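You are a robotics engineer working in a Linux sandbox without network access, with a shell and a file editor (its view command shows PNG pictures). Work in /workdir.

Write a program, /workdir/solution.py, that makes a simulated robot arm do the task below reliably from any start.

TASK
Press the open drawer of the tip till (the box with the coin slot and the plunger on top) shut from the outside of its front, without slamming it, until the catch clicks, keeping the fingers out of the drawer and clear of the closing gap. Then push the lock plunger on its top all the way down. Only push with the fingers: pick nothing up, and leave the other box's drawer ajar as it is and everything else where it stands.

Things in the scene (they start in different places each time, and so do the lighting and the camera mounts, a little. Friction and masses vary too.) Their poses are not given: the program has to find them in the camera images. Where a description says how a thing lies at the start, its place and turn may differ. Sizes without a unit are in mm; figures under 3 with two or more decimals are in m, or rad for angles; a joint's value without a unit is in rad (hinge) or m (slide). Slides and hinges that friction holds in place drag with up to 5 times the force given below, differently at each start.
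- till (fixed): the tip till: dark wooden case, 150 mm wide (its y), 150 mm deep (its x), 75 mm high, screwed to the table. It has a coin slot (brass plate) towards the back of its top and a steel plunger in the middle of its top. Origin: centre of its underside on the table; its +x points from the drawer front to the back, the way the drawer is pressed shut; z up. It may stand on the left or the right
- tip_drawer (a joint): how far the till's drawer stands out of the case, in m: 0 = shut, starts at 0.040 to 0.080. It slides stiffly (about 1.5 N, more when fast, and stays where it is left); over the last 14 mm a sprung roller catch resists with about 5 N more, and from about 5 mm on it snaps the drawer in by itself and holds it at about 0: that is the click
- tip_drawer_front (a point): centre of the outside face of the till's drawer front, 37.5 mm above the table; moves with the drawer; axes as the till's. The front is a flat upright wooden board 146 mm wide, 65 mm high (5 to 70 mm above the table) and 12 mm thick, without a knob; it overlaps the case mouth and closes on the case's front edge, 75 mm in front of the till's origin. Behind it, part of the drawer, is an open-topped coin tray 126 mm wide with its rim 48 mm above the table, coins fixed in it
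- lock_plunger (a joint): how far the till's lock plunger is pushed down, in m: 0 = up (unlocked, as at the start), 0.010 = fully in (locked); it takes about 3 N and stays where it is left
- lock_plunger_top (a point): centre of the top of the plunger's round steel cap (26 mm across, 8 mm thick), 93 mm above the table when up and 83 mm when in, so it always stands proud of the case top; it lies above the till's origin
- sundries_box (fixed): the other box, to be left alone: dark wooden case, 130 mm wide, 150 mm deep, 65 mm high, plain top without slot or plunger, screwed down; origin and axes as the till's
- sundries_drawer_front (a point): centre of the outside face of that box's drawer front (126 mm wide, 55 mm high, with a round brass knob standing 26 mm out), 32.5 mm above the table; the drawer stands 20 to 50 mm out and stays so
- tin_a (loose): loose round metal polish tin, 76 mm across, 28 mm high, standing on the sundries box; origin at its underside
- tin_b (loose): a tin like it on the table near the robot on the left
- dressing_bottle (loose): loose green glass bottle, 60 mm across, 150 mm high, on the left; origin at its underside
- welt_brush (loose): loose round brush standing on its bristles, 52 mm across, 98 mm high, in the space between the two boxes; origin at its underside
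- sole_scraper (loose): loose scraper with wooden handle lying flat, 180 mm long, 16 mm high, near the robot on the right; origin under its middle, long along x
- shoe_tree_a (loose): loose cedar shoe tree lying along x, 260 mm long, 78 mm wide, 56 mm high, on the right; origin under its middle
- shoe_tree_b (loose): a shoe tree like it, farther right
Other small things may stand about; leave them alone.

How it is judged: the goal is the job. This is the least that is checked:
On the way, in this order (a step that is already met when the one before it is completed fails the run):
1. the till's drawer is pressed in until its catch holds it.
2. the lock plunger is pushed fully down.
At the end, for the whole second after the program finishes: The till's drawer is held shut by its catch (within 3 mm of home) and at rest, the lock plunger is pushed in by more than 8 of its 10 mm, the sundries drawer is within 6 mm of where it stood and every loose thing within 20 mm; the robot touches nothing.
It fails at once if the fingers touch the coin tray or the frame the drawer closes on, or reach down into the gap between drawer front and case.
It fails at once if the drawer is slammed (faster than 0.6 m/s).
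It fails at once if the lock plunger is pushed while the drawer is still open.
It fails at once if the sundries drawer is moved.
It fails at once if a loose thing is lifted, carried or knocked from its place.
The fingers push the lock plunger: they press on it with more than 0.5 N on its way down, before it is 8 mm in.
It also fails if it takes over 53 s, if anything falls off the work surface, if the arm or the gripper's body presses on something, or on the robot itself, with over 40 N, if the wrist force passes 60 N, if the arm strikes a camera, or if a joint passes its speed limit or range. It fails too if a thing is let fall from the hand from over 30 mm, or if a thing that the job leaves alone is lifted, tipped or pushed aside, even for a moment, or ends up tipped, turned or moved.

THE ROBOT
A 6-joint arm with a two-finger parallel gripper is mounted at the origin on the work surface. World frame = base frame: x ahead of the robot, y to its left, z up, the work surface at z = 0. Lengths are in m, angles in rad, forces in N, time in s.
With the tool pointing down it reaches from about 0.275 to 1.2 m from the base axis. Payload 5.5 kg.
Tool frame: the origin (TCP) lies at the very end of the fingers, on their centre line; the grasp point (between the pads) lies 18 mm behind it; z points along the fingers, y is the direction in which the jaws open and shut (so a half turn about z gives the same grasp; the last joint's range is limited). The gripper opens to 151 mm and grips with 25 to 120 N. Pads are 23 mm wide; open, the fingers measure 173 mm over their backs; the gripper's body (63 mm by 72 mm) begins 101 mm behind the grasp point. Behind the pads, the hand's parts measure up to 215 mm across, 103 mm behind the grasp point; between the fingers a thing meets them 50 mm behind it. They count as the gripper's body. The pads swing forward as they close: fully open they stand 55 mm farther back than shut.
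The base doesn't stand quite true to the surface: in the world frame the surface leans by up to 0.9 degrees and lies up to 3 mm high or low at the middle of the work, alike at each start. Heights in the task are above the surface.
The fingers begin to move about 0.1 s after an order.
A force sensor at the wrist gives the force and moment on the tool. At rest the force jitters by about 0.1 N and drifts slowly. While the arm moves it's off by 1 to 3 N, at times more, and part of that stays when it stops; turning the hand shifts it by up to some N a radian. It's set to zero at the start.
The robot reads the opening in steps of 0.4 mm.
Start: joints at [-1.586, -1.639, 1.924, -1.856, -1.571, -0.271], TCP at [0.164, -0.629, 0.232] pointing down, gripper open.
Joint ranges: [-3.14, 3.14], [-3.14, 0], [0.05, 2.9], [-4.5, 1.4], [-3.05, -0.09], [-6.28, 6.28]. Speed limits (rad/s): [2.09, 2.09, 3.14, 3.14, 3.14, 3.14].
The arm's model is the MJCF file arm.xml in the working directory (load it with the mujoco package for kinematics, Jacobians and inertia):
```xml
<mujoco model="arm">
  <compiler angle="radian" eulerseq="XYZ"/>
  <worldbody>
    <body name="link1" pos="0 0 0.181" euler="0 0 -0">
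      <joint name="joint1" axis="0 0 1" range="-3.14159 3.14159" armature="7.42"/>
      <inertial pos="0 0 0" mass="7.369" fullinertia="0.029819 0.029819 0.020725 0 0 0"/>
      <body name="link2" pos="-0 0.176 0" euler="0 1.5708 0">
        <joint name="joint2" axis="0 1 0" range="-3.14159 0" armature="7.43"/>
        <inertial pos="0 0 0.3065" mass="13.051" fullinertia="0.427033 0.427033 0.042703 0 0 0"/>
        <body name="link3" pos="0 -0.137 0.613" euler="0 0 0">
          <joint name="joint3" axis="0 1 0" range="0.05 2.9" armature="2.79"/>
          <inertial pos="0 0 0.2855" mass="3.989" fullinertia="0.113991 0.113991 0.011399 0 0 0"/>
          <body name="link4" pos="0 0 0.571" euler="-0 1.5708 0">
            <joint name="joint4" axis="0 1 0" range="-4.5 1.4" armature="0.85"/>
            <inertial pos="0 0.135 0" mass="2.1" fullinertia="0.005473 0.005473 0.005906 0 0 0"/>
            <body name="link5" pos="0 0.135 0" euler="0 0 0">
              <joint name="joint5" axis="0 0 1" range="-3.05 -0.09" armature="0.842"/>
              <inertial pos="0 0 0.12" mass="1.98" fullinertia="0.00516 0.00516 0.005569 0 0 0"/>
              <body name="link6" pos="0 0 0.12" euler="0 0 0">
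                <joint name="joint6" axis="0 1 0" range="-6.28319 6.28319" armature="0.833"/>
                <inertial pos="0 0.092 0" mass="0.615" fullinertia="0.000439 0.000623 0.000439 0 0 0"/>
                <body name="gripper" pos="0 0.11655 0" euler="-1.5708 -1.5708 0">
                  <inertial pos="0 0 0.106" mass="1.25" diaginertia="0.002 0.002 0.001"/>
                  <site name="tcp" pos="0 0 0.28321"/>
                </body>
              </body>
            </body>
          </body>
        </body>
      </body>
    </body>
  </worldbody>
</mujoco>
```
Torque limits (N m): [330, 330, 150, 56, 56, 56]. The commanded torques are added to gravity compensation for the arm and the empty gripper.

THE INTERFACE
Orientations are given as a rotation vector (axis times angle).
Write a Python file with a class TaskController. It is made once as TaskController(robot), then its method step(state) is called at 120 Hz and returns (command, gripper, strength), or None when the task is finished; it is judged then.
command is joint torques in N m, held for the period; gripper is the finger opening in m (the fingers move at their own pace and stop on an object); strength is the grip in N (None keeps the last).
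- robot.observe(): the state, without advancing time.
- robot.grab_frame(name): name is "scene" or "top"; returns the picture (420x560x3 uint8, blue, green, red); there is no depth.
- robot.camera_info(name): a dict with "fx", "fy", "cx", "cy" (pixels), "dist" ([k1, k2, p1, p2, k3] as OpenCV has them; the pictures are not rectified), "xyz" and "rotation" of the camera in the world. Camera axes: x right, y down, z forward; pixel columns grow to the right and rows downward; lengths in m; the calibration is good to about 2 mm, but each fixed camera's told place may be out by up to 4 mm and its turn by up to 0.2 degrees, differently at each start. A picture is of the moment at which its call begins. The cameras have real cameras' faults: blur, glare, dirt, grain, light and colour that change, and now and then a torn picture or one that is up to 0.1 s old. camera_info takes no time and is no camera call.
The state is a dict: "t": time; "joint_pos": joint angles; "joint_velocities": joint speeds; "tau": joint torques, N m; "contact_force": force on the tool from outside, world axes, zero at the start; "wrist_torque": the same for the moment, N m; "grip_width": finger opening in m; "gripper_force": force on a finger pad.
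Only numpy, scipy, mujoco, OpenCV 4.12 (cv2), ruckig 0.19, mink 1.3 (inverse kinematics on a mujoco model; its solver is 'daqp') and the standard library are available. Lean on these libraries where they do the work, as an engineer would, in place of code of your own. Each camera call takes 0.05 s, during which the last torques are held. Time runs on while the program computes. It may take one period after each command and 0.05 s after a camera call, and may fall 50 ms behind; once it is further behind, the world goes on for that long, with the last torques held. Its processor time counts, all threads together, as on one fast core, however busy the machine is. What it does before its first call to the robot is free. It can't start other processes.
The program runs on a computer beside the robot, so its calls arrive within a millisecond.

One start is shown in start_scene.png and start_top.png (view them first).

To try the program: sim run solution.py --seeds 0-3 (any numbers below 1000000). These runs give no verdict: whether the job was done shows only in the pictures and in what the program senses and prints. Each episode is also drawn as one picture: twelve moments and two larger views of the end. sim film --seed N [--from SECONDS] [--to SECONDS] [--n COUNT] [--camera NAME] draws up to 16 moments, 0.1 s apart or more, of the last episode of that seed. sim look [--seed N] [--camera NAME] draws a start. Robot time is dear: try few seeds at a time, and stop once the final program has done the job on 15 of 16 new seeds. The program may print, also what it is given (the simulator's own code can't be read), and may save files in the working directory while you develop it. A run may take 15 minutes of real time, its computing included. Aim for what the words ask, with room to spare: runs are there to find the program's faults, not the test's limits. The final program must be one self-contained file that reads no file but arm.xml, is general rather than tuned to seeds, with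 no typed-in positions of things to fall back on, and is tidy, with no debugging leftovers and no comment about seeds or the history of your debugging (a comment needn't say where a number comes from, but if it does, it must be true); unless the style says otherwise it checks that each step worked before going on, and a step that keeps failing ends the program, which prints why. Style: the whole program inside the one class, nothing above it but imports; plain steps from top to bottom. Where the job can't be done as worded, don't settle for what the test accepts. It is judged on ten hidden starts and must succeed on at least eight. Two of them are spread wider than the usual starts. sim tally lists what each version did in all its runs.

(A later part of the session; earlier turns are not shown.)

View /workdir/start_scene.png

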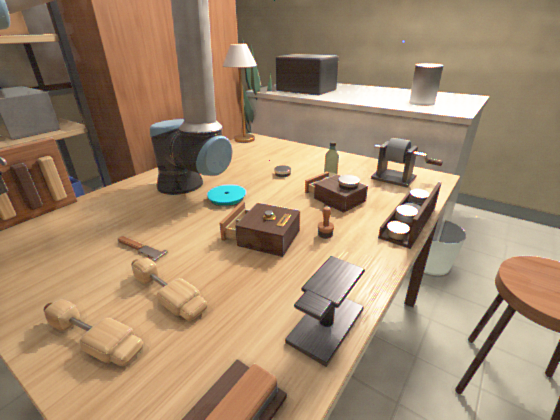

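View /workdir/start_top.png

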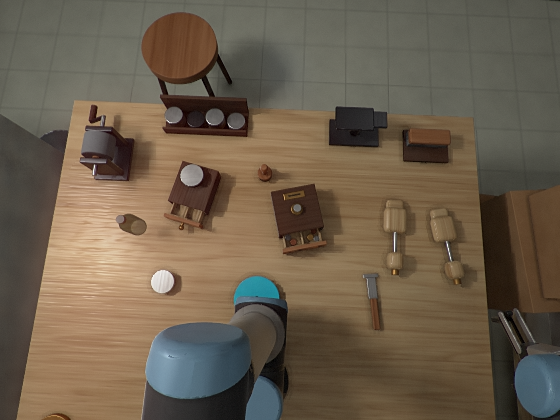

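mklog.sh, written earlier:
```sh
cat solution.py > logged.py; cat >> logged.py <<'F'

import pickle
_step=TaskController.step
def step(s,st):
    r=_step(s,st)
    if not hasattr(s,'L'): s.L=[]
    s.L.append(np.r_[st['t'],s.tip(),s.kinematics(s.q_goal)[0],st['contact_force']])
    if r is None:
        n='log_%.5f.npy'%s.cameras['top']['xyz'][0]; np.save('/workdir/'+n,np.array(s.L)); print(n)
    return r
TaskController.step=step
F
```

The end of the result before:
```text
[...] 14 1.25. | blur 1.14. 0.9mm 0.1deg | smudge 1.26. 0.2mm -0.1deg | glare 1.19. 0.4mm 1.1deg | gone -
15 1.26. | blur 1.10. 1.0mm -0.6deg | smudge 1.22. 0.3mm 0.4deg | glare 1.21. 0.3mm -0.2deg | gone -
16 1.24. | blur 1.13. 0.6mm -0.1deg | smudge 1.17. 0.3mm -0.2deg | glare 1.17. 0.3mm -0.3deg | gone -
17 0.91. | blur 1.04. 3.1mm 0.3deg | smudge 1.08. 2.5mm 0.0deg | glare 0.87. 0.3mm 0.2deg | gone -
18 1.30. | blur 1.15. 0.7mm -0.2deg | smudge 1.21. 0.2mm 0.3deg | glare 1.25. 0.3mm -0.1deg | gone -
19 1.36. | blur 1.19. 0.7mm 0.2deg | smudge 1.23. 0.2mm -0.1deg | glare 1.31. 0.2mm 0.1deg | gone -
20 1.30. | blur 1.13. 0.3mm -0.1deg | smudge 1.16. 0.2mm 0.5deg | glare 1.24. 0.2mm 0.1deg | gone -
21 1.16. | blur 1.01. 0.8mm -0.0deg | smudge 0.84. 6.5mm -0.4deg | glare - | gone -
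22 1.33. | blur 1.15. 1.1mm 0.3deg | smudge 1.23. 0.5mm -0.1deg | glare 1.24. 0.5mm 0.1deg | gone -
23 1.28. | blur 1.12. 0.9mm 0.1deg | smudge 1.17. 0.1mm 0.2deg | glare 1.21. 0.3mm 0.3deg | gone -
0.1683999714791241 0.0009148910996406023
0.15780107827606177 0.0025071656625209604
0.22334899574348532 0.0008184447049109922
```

```bash
cd /workdir; sed -n 1,200p solution.py; sim run solution.py --seeds 100-107
```

```text
import cv2
import mujoco
import numpy as np
from ruckig import InputParameter, Ruckig, Trajectory
from scipy.optimize import least_squares, minimize
from scipy.spatial.transform import Rotation


class TaskController:
    """Presses the till's drawer shut, then pushes its lock plunger down, with shut fingers.

    The job is the generator `job`, which yields one torque command per control period.
    A till pose is (x, y, height of the surface under it, yaw). Units are m, rad, N and s.
    """

    # The till, in its own frame.
    CASE_HALF = 0.075
    CASE_TOP = 0.075
    BOARD_THICKNESS = 0.012
    SHUT_FACE = -CASE_HALF - BOARD_THICKNESS
    MAX_OPENING = 0.080
    CATCH_LENGTH = 0.014
    CAP_RADIUS = 0.013
    CAP_UP = 0.093
    CAP_IN = 0.083
    COLLAR_RADIUS = 0.021
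    PLATE_X = 0.048
    PLATE_HALF = (0.012, 0.035)
    SLOT_HALF = (0.002, 0.021)

    # The hand and how it is used.
    PAD_HALF_WIDTH = 0.0115
    WRIST_TO_TIP = 0.40
    MIN_WRIST_RADIUS = 0.29
    MAX_LEAN = 0.17
    TRAVEL_HEIGHT = 0.22
    PRESS_HEIGHT = 0.047  # on the drawer front, and above a tin that may stand before it
    STANDOFF = 0.025
    TOUCH_FORCE = 2.0
    BUMP_FORCE = 8.0
    DRAWER_FORCES = (32.0, 38.0, 44.0)  # one per try, all above the drawer's drag with its catch
    PLUNGER_FORCE = 24.0  # above the drag of the plunger
    CLICK_DROP = 3.0
    STIFFNESS = np.array([6000, 6000, 6000, 400, 400, 400])  # at the fingertips, N/m and N m/rad

    CAMERAS = ("top", "scene")
    TRIES = 3

    class StepFailed(Exception):
        """A step of the job could not be done; the message says why."""

    def __init__(self, robot):
        self.model = mujoco.MjModel.from_xml_path("arm.xml")
        self.model.opt.gravity[:] = 0  # the robot compensates gravity itself
        self.data = mujoco.MjData(self.model)
        self.robot = robot
        self.cameras = {name: robot.camera_info(name) for name in self.CAMERAS}
        self.state = robot.observe()
        self.q_goal = np.array(self.state["joint_pos"])
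        self.force = np.zeros(3)
        self.felt = []  # (progress, resistance) along the last slide
        self.commands = self.job()

    def step(self, state):
        self.state = state
        self.force += 0.4 * (state["contact_force"] - self.force)
        try:
            return next(self.commands), 0.0, 40.0
        except StopIteration:
            return None

    # ---------------------------------------------------------------- the job

    def job(self):
        try:
            till = yield from self.find_till()
            till = yield from self.shut_drawer(till)
            yield from self.push_plunger(till)
            print("Done: the drawer is shut and the plunger is down.")
        except self.StepFailed as reason:
            print(f"Stopped: {reason}.")
        yield from self.hold(0.1)
        yield from self.rise()
        yield from self.hold(0.3)

    def find_till(self):
        """Returns the till's pose, found by the coin plate and plunger collar on its lid."""
        for _ in range(self.TRIES):
            pictures = yield from self.take_pictures()
            fits = []
            for rough in (yield from self.search_till(pictures["top"])):
                top_pose, top_match = yield from self.fit_lid("top", pictures["top"], rough)
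                scene_pose, scene_match = yield from self.fit_lid("scene", pictures["scene"], top_pose)
                apart = scene_pose - top_pose
                if scene_match > 0.4 and np.hypot(*apart[:2]) < 0.03 and abs(apart[3]) < 0.1:
                    fits.append((top_match + scene_match / 2, self.triangulate(top_pose, scene_pose)))
                else:
                    fits.append((top_match, top_pose))
            score, till = max(fits, key=lambda fit: fit[0])
            if score > 0.6:
                print(f"Till at {till[:3].round(3)}, yaw {till[3]:.3f}, score {score:.2f}.")
                return till
        raise self.StepFailed("the till's lid was not recognised in the pictures")

    def shut_drawer(self, till):
        """Presses the drawer home and returns the till's pose, corrected by that touch."""
        inward = self.till_axes(till)[:, 0]

        # Lean the hand back, as far as the reach allows, so that only the fingertips touch.
        start_x = self.SHUT_FACE - self.MAX_OPENING - self.STANDOFF - self.PAD_HALF_WIDTH
        start = self.to_world(till, [start_x, 0, self.PRESS_HEIGHT])
        room = np.hypot(*start[:2]) - self.MIN_WRIST_RADIUS
        lean = np.clip(room / self.WRIST_TO_TIP, 0, self.MAX_LEAN)
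        home_x = self.SHUT_FACE - self.PAD_HALF_WIDTH * np.cos(lean)
        home = self.to_world(till, [home_x, 0, self.PRESS_HEIGHT])

        # Come down beyond where the widest open drawer would reach.
        yield from self.travel([*start[:2], self.TRAVEL_HEIGHT], self.hand_rotation(till, lean))
        if abs(self.state["grip_width"]) > 0.003:
            raise self.StepFailed("the fingers did not shut")
        if (yield from self.slide(start, 0.08, self.BUMP_FORCE)):
            raise self.StepFailed("something is in the way in front of the drawer")

        clicked = False
        for force in self.DRAWER_FORCES:
            # Press slowly through the catch to the hard stop, which must be where the case was seen.
            seated = yield from self.slide(home + 0.022 * inward, 0.016, force)
            clicked = clicked or self.felt_click()
            stop = self.tip()
            offset = (stop - home) @ inward
            yield from self.slide(stop - 0.005 * inward, 0.03)
            if not (seated and clicked and abs(offset) < 0.015):
                print(f"Drawer not home: hard stop {seated}, click {clicked}, offset {offset:+.4f}.")
                continue

            # Feel for the front again: if the catch holds, it has not come back out.
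            touched = yield from self.slide(stop + 0.003 * inward, 0.005, self.TOUCH_FORCE)
            sprung_back = (stop - self.tip()) @ inward
            print(f"Drawer stop {offset:+.4f} from the expected one, sprung back {sprung_back:.4f}.")
            yield from self.slide(stop - 0.020 * inward, 0.05)
            if touched and sprung_back < 0.0025:
                return till + np.r_[(offset - sprung_back) * inward, 0]
        raise self.StepFailed("the drawer does not stay shut in its catch")

    def felt_click(self):
        """Whether the last slide met the catch's resistance and felt it give way before the end."""
        progress, resistance = np.array(self.felt).T
        to_go = progress[-1] - progress
        on_catch = resistance[abs(to_go - self.CATCH_LENGTH) < 0.005]
        return on_catch.size > 0 and on_catch.max() - resistance[to_go < 0.005].min() > self.CLICK_DROP

    def push_plunger(self, till):
        """Pushes the plunger down to its stop."""
        up = np.array([0, 0, 1.0])
        above = self.to_world(till, [0, 0, self.CAP_UP + 0.018])
        cap_in = self.to_world(till, [0, 0, self.CAP_IN])

        yield from self.rise()
        yield from self.travel([*above[:2], self.TRAVEL_HEIGHT], self.hand_rotation(till, 0))
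        if (yield from self.slide(above, 0.08, self.BUMP_FORCE)):
            raise self.StepFailed("something is in the way above the plunger")

        # Feel for the cap, so that its stroke can be measured from there.
        if not (yield from self.slide(cap_in - 0.010 * up, 0.008, self.TOUCH_FORCE)):
            raise self.StepFailed("the plunger was not felt")
        cap_up = self.tip()

        for _ in range(self.TRIES):
            seated = yield from self.slide(cap_in - 0.016 * up, 0.01, self.PLUNGER_FORCE)
            stop = self.tip()
            yield from self.slide(stop + 0.005 * up, 0.02)

            # Feel for the cap again: it must have stayed down.
            touched = yield from self.slide(stop - 0.003 * up, 0.005, self.TOUCH_FORCE)
            stroke = (cap_up - self.tip()) @ up
            print(f"Plunger felt at height {cap_up[2]:.4f}, pushed in by {stroke:.4f}.")
            if seated and touched and stroke > 0.0085:
                return
        raise self.StepFailed("the plunger does not go all the way down")

    # ---------------------------------------------------------------- seeing

    def take_pictures(self):
        """The median of several frames per camera, which drops grain and torn frames."""
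        pictures = {}
        for name in self.CAMERAS:
            frames = []
            for _ in range(5):
                yield np.zeros(6)
                frames.append(self.robot.grab_frame(name))
                yield from self.hold(0.03)
            pictures[name] = np.median(frames, axis=0).astype(np.float32)
        return pictures

    def search_till(self, picture):
        """A few rough poses: slides the turned lid pattern over a plan view of the arm's reach."""
        cell = 0.004
        x, y = np.meshgrid(np.arange(0.25, 1.05, cell), np.arange(-0.7, 0.7, cell), indexing="ij")
        plan = self.sample("top", picture, np.dstack([x, y, np.full_like(x, self.CASE_TOP)]))
        blue, green, red = cv2.split(np.log(plan + 20))
seed 100: ran (30.35 s)
  peaks (forces smoothed over 0.04 s; joint_speed as a share of its limit): {'wrist_N': 32.93, 'joint_speed': 0.43}
  printed:
    Till at [0.688 0.168 0.003], yaw -0.226, score 1.21.
    Drawer stop -0.0009 from the expected one, sprung back 0.0007.
    Plunger felt at height 0.0948, pushed in by 0.0100.
    Done: the drawer is shut and the plunger is down.
seed 101: ran (29.96 s)
  peaks (forces smoothed over 0.04 s; joint_speed as a share of its limit): {'wrist_N': 34.07, 'joint_speed': 0.29}
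  printed:
    Till at [ 0.52  -0.216 -0.002], yaw 0.037, score 1.30.
    Drawer stop -0.0000 from the expected one, sprung back 0.0006.
    Plunger felt at height 0.0896, pushed in by 0.0100.
    Done: the drawer is shut and the plunger is down.
seed 102: ran (30.6 s)
  peaks (forces smoothed over 0.04 s; joint_speed as a share of its limit): {'wrist_N': 34.31, 'joint_speed': 0.43}
  printed:
    Till at [0.575 0.215 0.004], yaw -0.108, score 1.22.
    Drawer stop +0.0010 from the expected one, sprung back 0.0006.
    Plunger felt at height 0.0948, pushed in by 0.0099.
    Done: the drawer is shut and the plunger is down.
seed 103: ran (29.83 s)
  peaks (forces smoothed over 0.04 s; joint_speed as a share of its limit): {'wrist_N': 32.53, 'joint_speed': 0.29}
  printed:
    Till at [ 0.611 -0.312 -0.006], yaw 0.173, score 1.28.
    Drawer stop +0.0025 from the expected one, sprung back 0.0007.
    Plunger felt at height 0.0888, pushed in by 0.0100.
    Done: the drawer is shut and the plunger is down.
seed 104: ran (30.16 s)
  peaks (forces smoothed over 0.04 s; joint_speed as a share of its limit): {'wrist_N': 33.27, 'joint_speed': 0.43}
  printed:
    Till at [ 0.637  0.175 -0.002], yaw -0.189, score 1.27.
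    Drawer stop +0.0030 from the expected one, sprung back 0.0006.
    Plunger felt at height 0.0947, pushed in by 0.0100.
    Done: the drawer is shut and the plunger is down.
seed 105: ran (30.41 s)
  peaks (forces smoothed over 0.04 s; joint_speed as a share of its limit): {'wrist_N': 34.49, 'joint_speed': 0.43}
  printed:
    Till at [0.595 0.159 0.004], yaw -0.004, score 1.25.
    Drawer stop +0.0001 from the expected one, sprung back 0.0006.
    Plunger felt at height 0.0943, pushed in by 0.0100.
    Done: the drawer is shut and the plunger is down.
seed 106: ran (29.85 s)
  peaks (forces smoothed over 0.04 s; joint_speed as a share of its limit): {'wrist_N': 32.9, 'joint_speed': 0.29}
  printed:
    Till at [ 0.625 -0.235  0.   ], yaw -0.025, score 1.31.
    Drawer stop +0.0021 from the expected one, sprung back 0.0006.
    Plunger felt at height 0.0897, pushed in by 0.0100.
    Done: the drawer is shut and the plunger is down.
seed 107: ran (29.82 s)
  peaks (forces smoothed over 0.04 s; joint_speed as a share of its limit): {'wrist_N': 34.9, 'joint_speed': 0.43}
  printed:
    Till at [ 0.626  0.146 -0.   ], yaw 0.120, score 1.21.
    Drawer stop -0.0010 from the expected one, sprung back 0.0006.
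    Plunger felt at height 0.0942, pushed in by 0.0099.
    Done: the drawer is shut and the plunger is down.
seed 100 drawn, picture: /workdir/pics/film_39_100.png
seed 101 drawn, picture: /workdir/pics/film_39_101.png
seed 102 drawn, picture: /workdir/pics/film_39_102.png
seed 103 drawn, picture: /workdir/pics/film_39_103.png
seed 104 drawn, picture: /workdir/pics/film_39_104.png
seed 105 drawn, picture: /workdir/pics/film_39_105.png
seed 106 drawn, picture: /workdir/pics/film_39_106.png
seed 107 drawn, picture: /workdir/pics/film_39_107.png
8 run
```

```bash
cd /workdir; cat > cmp.py <<'E'
import cv2,numpy as np,sys
O=[]
for f in sys.argv[1:]:
    im=cv2.imread(f); a=im[:225,:300]; b=im[450:675,900:1200]
    z=lambda t:cv2.resize(t[65:215,10:250],(450,281),interpolation=cv2.INTER_CUBIC)
    e=cv2.resize(im[675+130:675+430,620:1100],(450,281),interpolation=cv2.INTER_AREA)
    t=np.hstack([z(a),e]); cv2.putText(t,f[-7:-4],(5,20),0,.7,(0,255,0),2); O.append(t)
cv2.imwrite('pics/cmp.png',np.vstack([np.hstack(O[i:i+2]) for i in range(0,len(O),2)]))
E
python cmp.py pics/film_39_10*.png; sim film --seed 101 --from 4 --to 16 --n 8 --camera scene
```

View /workdir/pics/cmp.png

```text
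picture: /workdir/pics/part_0_101.png
```

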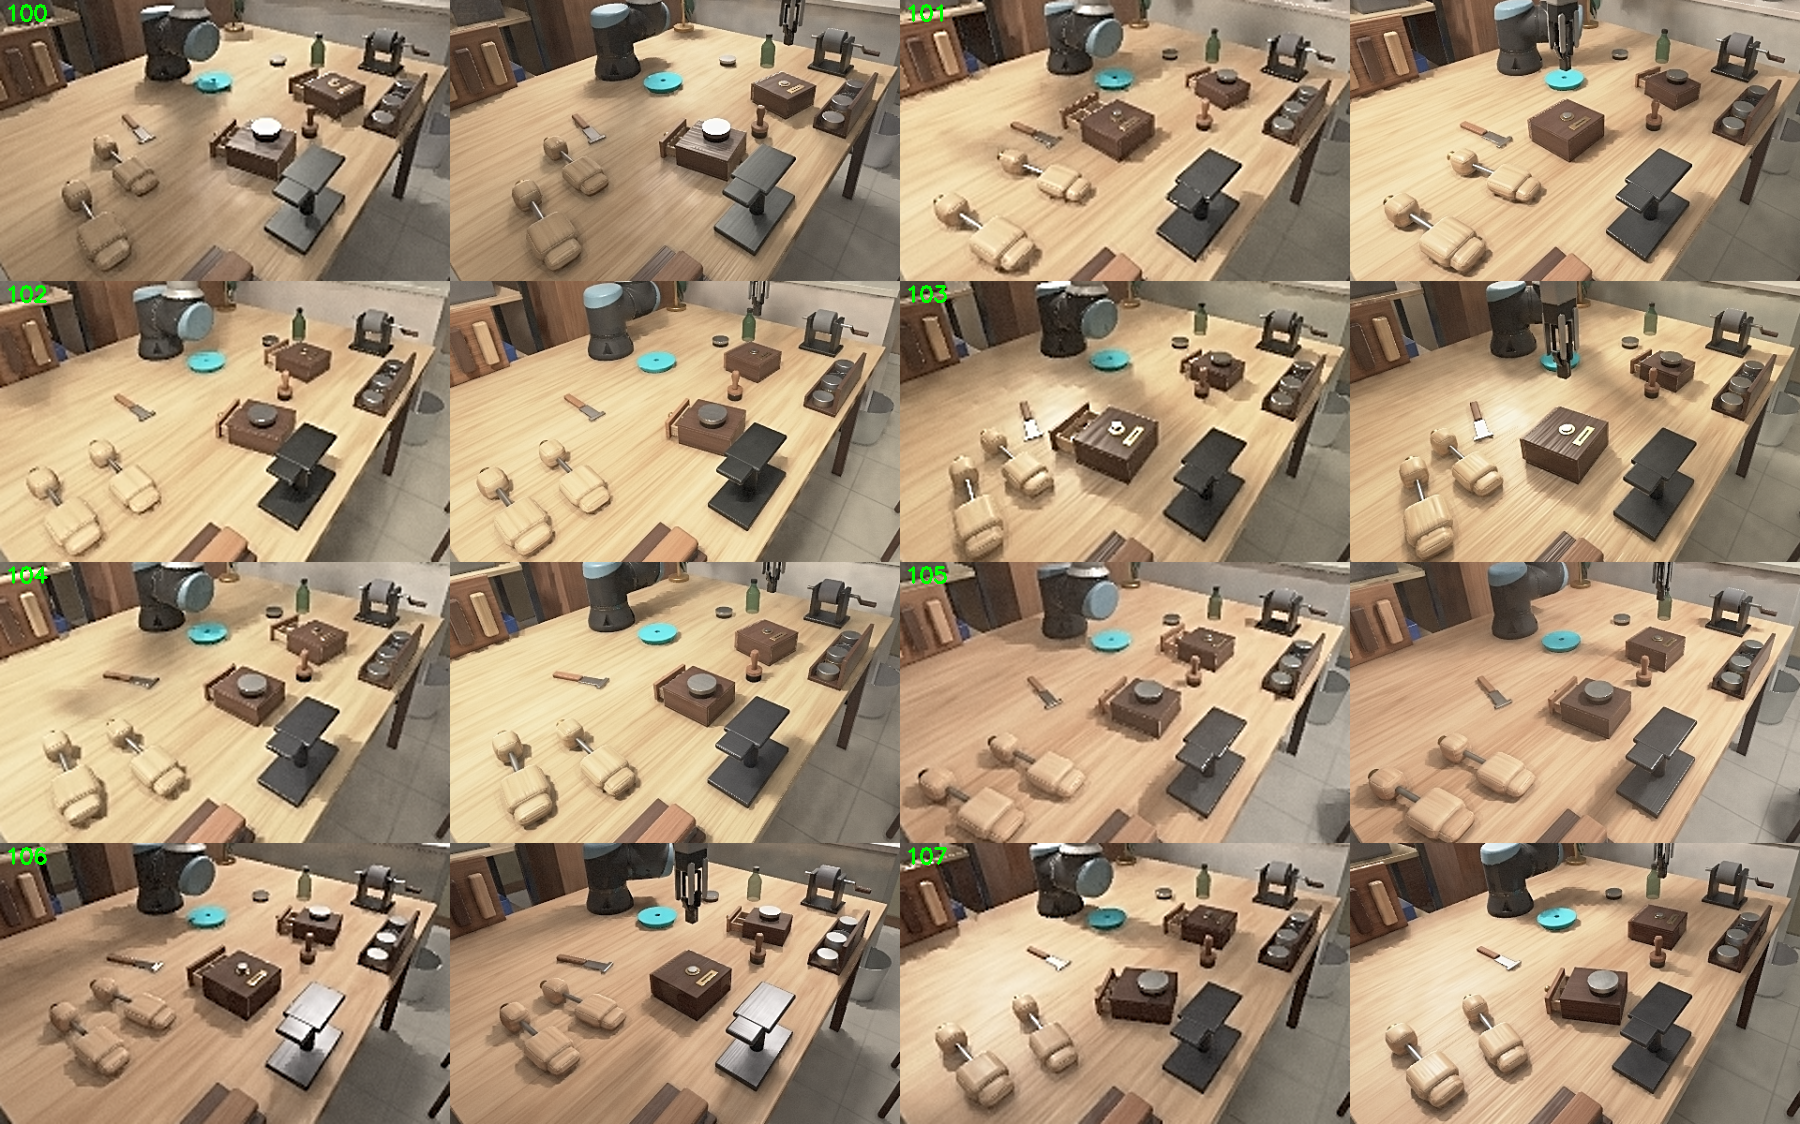

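View /workdir/pics/part_0_101.png

```bash
cd /workdir; sim run solution.py --seeds 108-115 | grep -v drawn; python cmp.py $(ls pics/film_*_10[89].png pics/film_*_11[0-5].png); sim tally
```

View /workdir/pics/cmp.png

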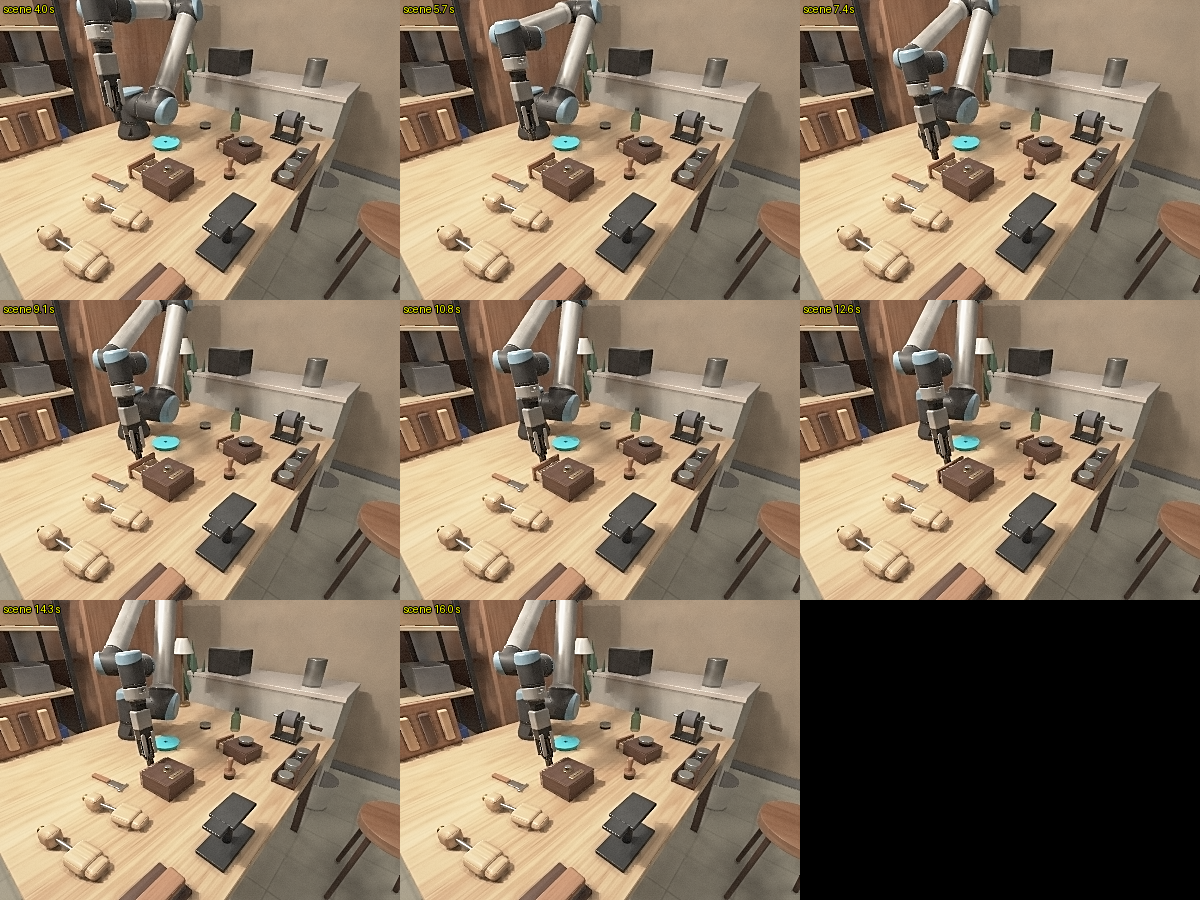

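```text
seed 108: ran (30.28 s)
  peaks (forces smoothed over 0.04 s; joint_speed as a share of its limit): {'wrist_N': 33.79, 'joint_speed': 0.43}
  printed:
    Till at [0.552 0.169 0.001], yaw -0.076, score 1.21.
    Drawer stop +0.0005 from the expected one, sprung back 0.0006.
    Plunger felt at height 0.0943, pushed in by 0.0101.
    Done: the drawer is shut and the plunger is down.
seed 109: ran (30.03 s)
  peaks (forces smoothed over 0.04 s; joint_speed as a share of its limit): {'wrist_N': 33.65, 'joint_speed': 0.43}
  printed:
    Till at [ 0.701 -0.143  0.002], yaw -0.089, score 1.34.
    Drawer stop +0.0005 from the expected one, sprung back 0.0006.
    Plunger felt at height 0.0911, pushed in by 0.0100.
    Done: the drawer is shut and the plunger is down.
seed 110: ran (29.41 s)
  peaks (forces smoothed over 0.04 s; joint_speed as a share of its limit): {'wrist_N': 33.9, 'joint_speed': 0.43}
  printed:
    Till at [ 0.612 -0.046 -0.006], yaw 0.000, score 1.28.
    Drawer stop +0.0042 from the expected one, sprung back 0.0006.
    Plunger felt at height 0.0919, pushed in by 0.0100.
    Done: the drawer is shut and the plunger is down.
seed 111: ran (30.24 s)
  peaks (forces smoothed over 0.04 s; joint_speed as a share of its limit): {'wrist_N': 35.26, 'joint_speed': 0.43}
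  printed:
    Till at [0.622 0.162 0.002], yaw 0.071, score 1.29.
    Drawer stop +0.0014 from the expected one, sprung back 0.0006.
    Plunger felt at height 0.0945, pushed in by 0.0100.
    Done: the drawer is shut and the plunger is down.
seed 112: ran (30.36 s)
  peaks (forces smoothed over 0.04 s; joint_speed as a share of its limit): {'wrist_N': 32.88, 'joint_speed': 0.43}
  printed:
    Till at [ 0.549  0.279 -0.   ], yaw -0.242, score 1.05.
    Drawer stop +0.0009 from the expected one, sprung back 0.0006.
    Plunger felt at height 0.0956, pushed in by 0.0100.
    Done: the drawer is shut and the plunger is down.
seed 113: ran (30.28 s)
  peaks (forces smoothed over 0.04 s; joint_speed as a share of its limit): {'wrist_N': 34.43, 'joint_speed': 0.43}
  printed:
    Till at [0.618 0.174 0.003], yaw 0.052, score 1.22.
    Drawer stop -0.0000 from the expected one, sprung back 0.0006.
    Plunger felt at height 0.0946, pushed in by 0.0100.
    Done: the drawer is shut and the plunger is down.
seed 114: ran (30.11 s)
  peaks (forces smoothed over 0.04 s; joint_speed as a share of its limit): {'wrist_N': 33.47, 'joint_speed': 0.29}
  printed:
    Till at [ 0.637 -0.195  0.002], yaw 0.104, score 1.24.
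    Drawer stop +0.0017 from the expected one, sprung back 0.0007.
    Plunger felt at height 0.0903, pushed in by 0.0100.
    Done: the drawer is shut and the plunger is down.
seed 115: ran (29.82 s)
  peaks (forces smoothed over 0.04 s; joint_speed as a share of its limit): {'wrist_N': 33.4, 'joint_speed': 0.29}
  printed:
    Till at [ 0.578 -0.287 -0.005], yaw 0.159, score 1.13.
    Drawer stop -0.0006 from the expected one, sprung back 0.0007.
    Plunger felt at height 0.0889, pushed in by 0.0100.
    Done: the drawer is shut and the plunger is down.
8 run
version 1, capture.py: 24 runs, on seeds 0-23; peak wrist force 0 N, highest fall 0 mm, largest shift of a thing to be left alone 0 mm
version 2, probe.py: 1 runs, on seeds 3; peak wrist force 0 N, highest fall 0 mm, largest shift of a thing to be left alone 0 mm
version 3, probe.py: 1 runs, on seeds 3; peak wrist force 1 N, highest fall 0 mm, largest shift of a thing to be left alone 0 mm
version 4, logged.py: 2 runs, on seeds 3-4; peak wrist force 30 N, highest fall 0 mm, largest shift of a thing to be left alone 0 mm
version 5, logged.py: 3 runs, on seeds 3-5; peak wrist force 37 N, highest fall 0 mm, largest shift of a thing to be left alone 0 mm
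version 6, solution.py as it stands: 16 runs, on seeds 100-115; peak wrist force 35 N, highest fall 0 mm, largest shift of a thing to be left alone 0 mm
```

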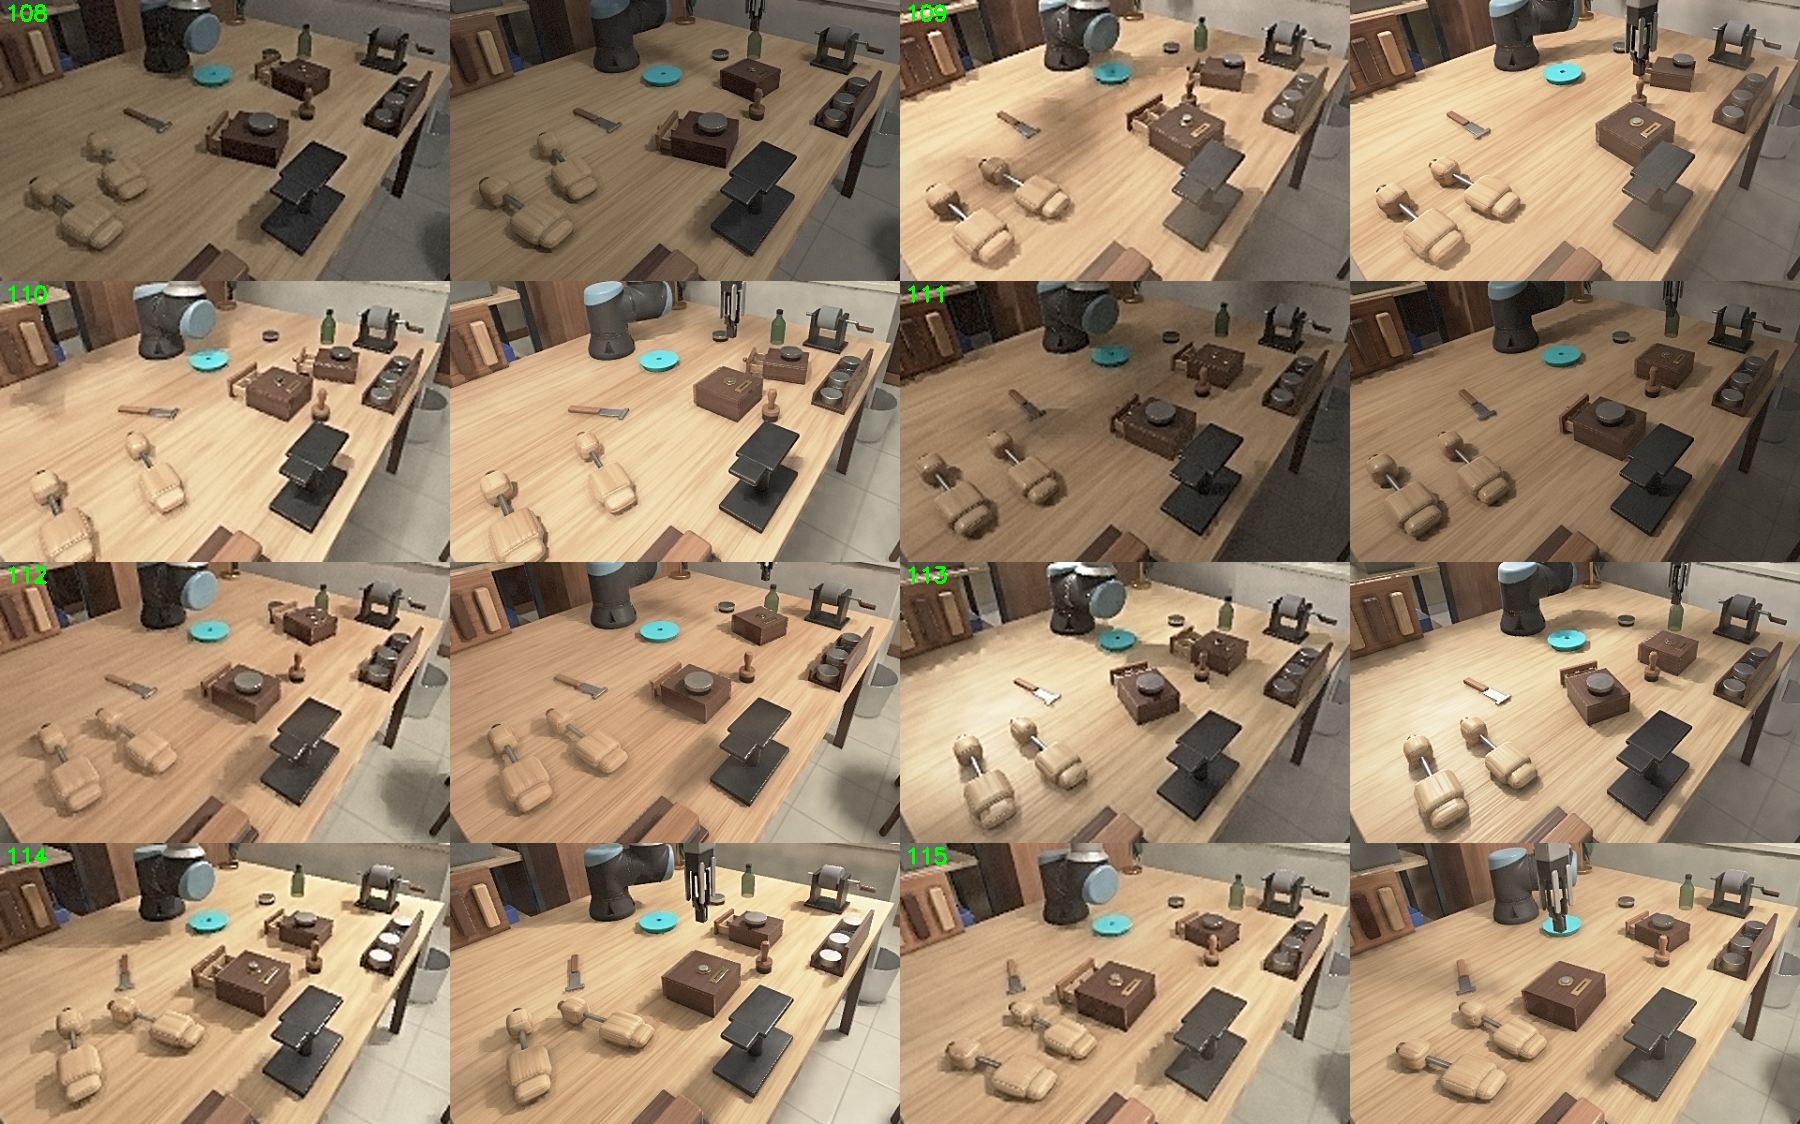

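```bash
cd /workdir; grep -niE "dbg|seed|pickle|open\(" solution.py; mkdir -p dev; mv capture.py probe.py probe.pkl view.py z.py off.py stress.py plot.py cmp.py mklog.sh logged.py log_* data dev/; ls; sed -n 200,400p solution.py | grep -n "def \|#"
```

```text
arm.xml
dev
pics
solution.py
start_scene.png
start_top.png
4:        for channel in (green + red, green - blue):  # brightness, and yellowness against glare
7:                # The markings alone and the lid with its outline must both match.
23:    def lid_pattern(self, u, v):
25:        def inside(distance):
28:        def rectangle(centre, half):
35:    def fit_lid(self, name, picture, till):
41:        # Leave out the side walls that face the camera and whatever the plunger hides.
53:        def matches(shift):
54:            # For markings and outline: the share of the pattern that a mix of the colours explains.
74:    def triangulate(self, top_pose, scene_pose):
76:        def misses(origin):
77:            errors = [0.7 * origin[2]]  # the surface lies near z = 0
85:    def sample(self, name, picture, points):
98:    # ---------------------------------------------------------------- geometry
100:    def till_axes(self, till):
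103:    def to_world(self, till, points):
106:    def hand_rotation(self, till, lean):
110:    def kinematics(self, q):
117:    def jacobian(self, q):
124:    def tip(self):
127:    def joints_for(self, position, rotation, guess):
129:        def error(q):
139:    # ---------------------------------------------------------------- moving
141:    def servo(self, speed=0.0, acceleration=0.0):
151:    def hold(self, duration):
156:    def profile(self, start, end, speed, acceleration):
171:    def travel(self, position, rotation):
180:    def slide(self, target, speed, force_limit=None):
199:    def rise(self):
```

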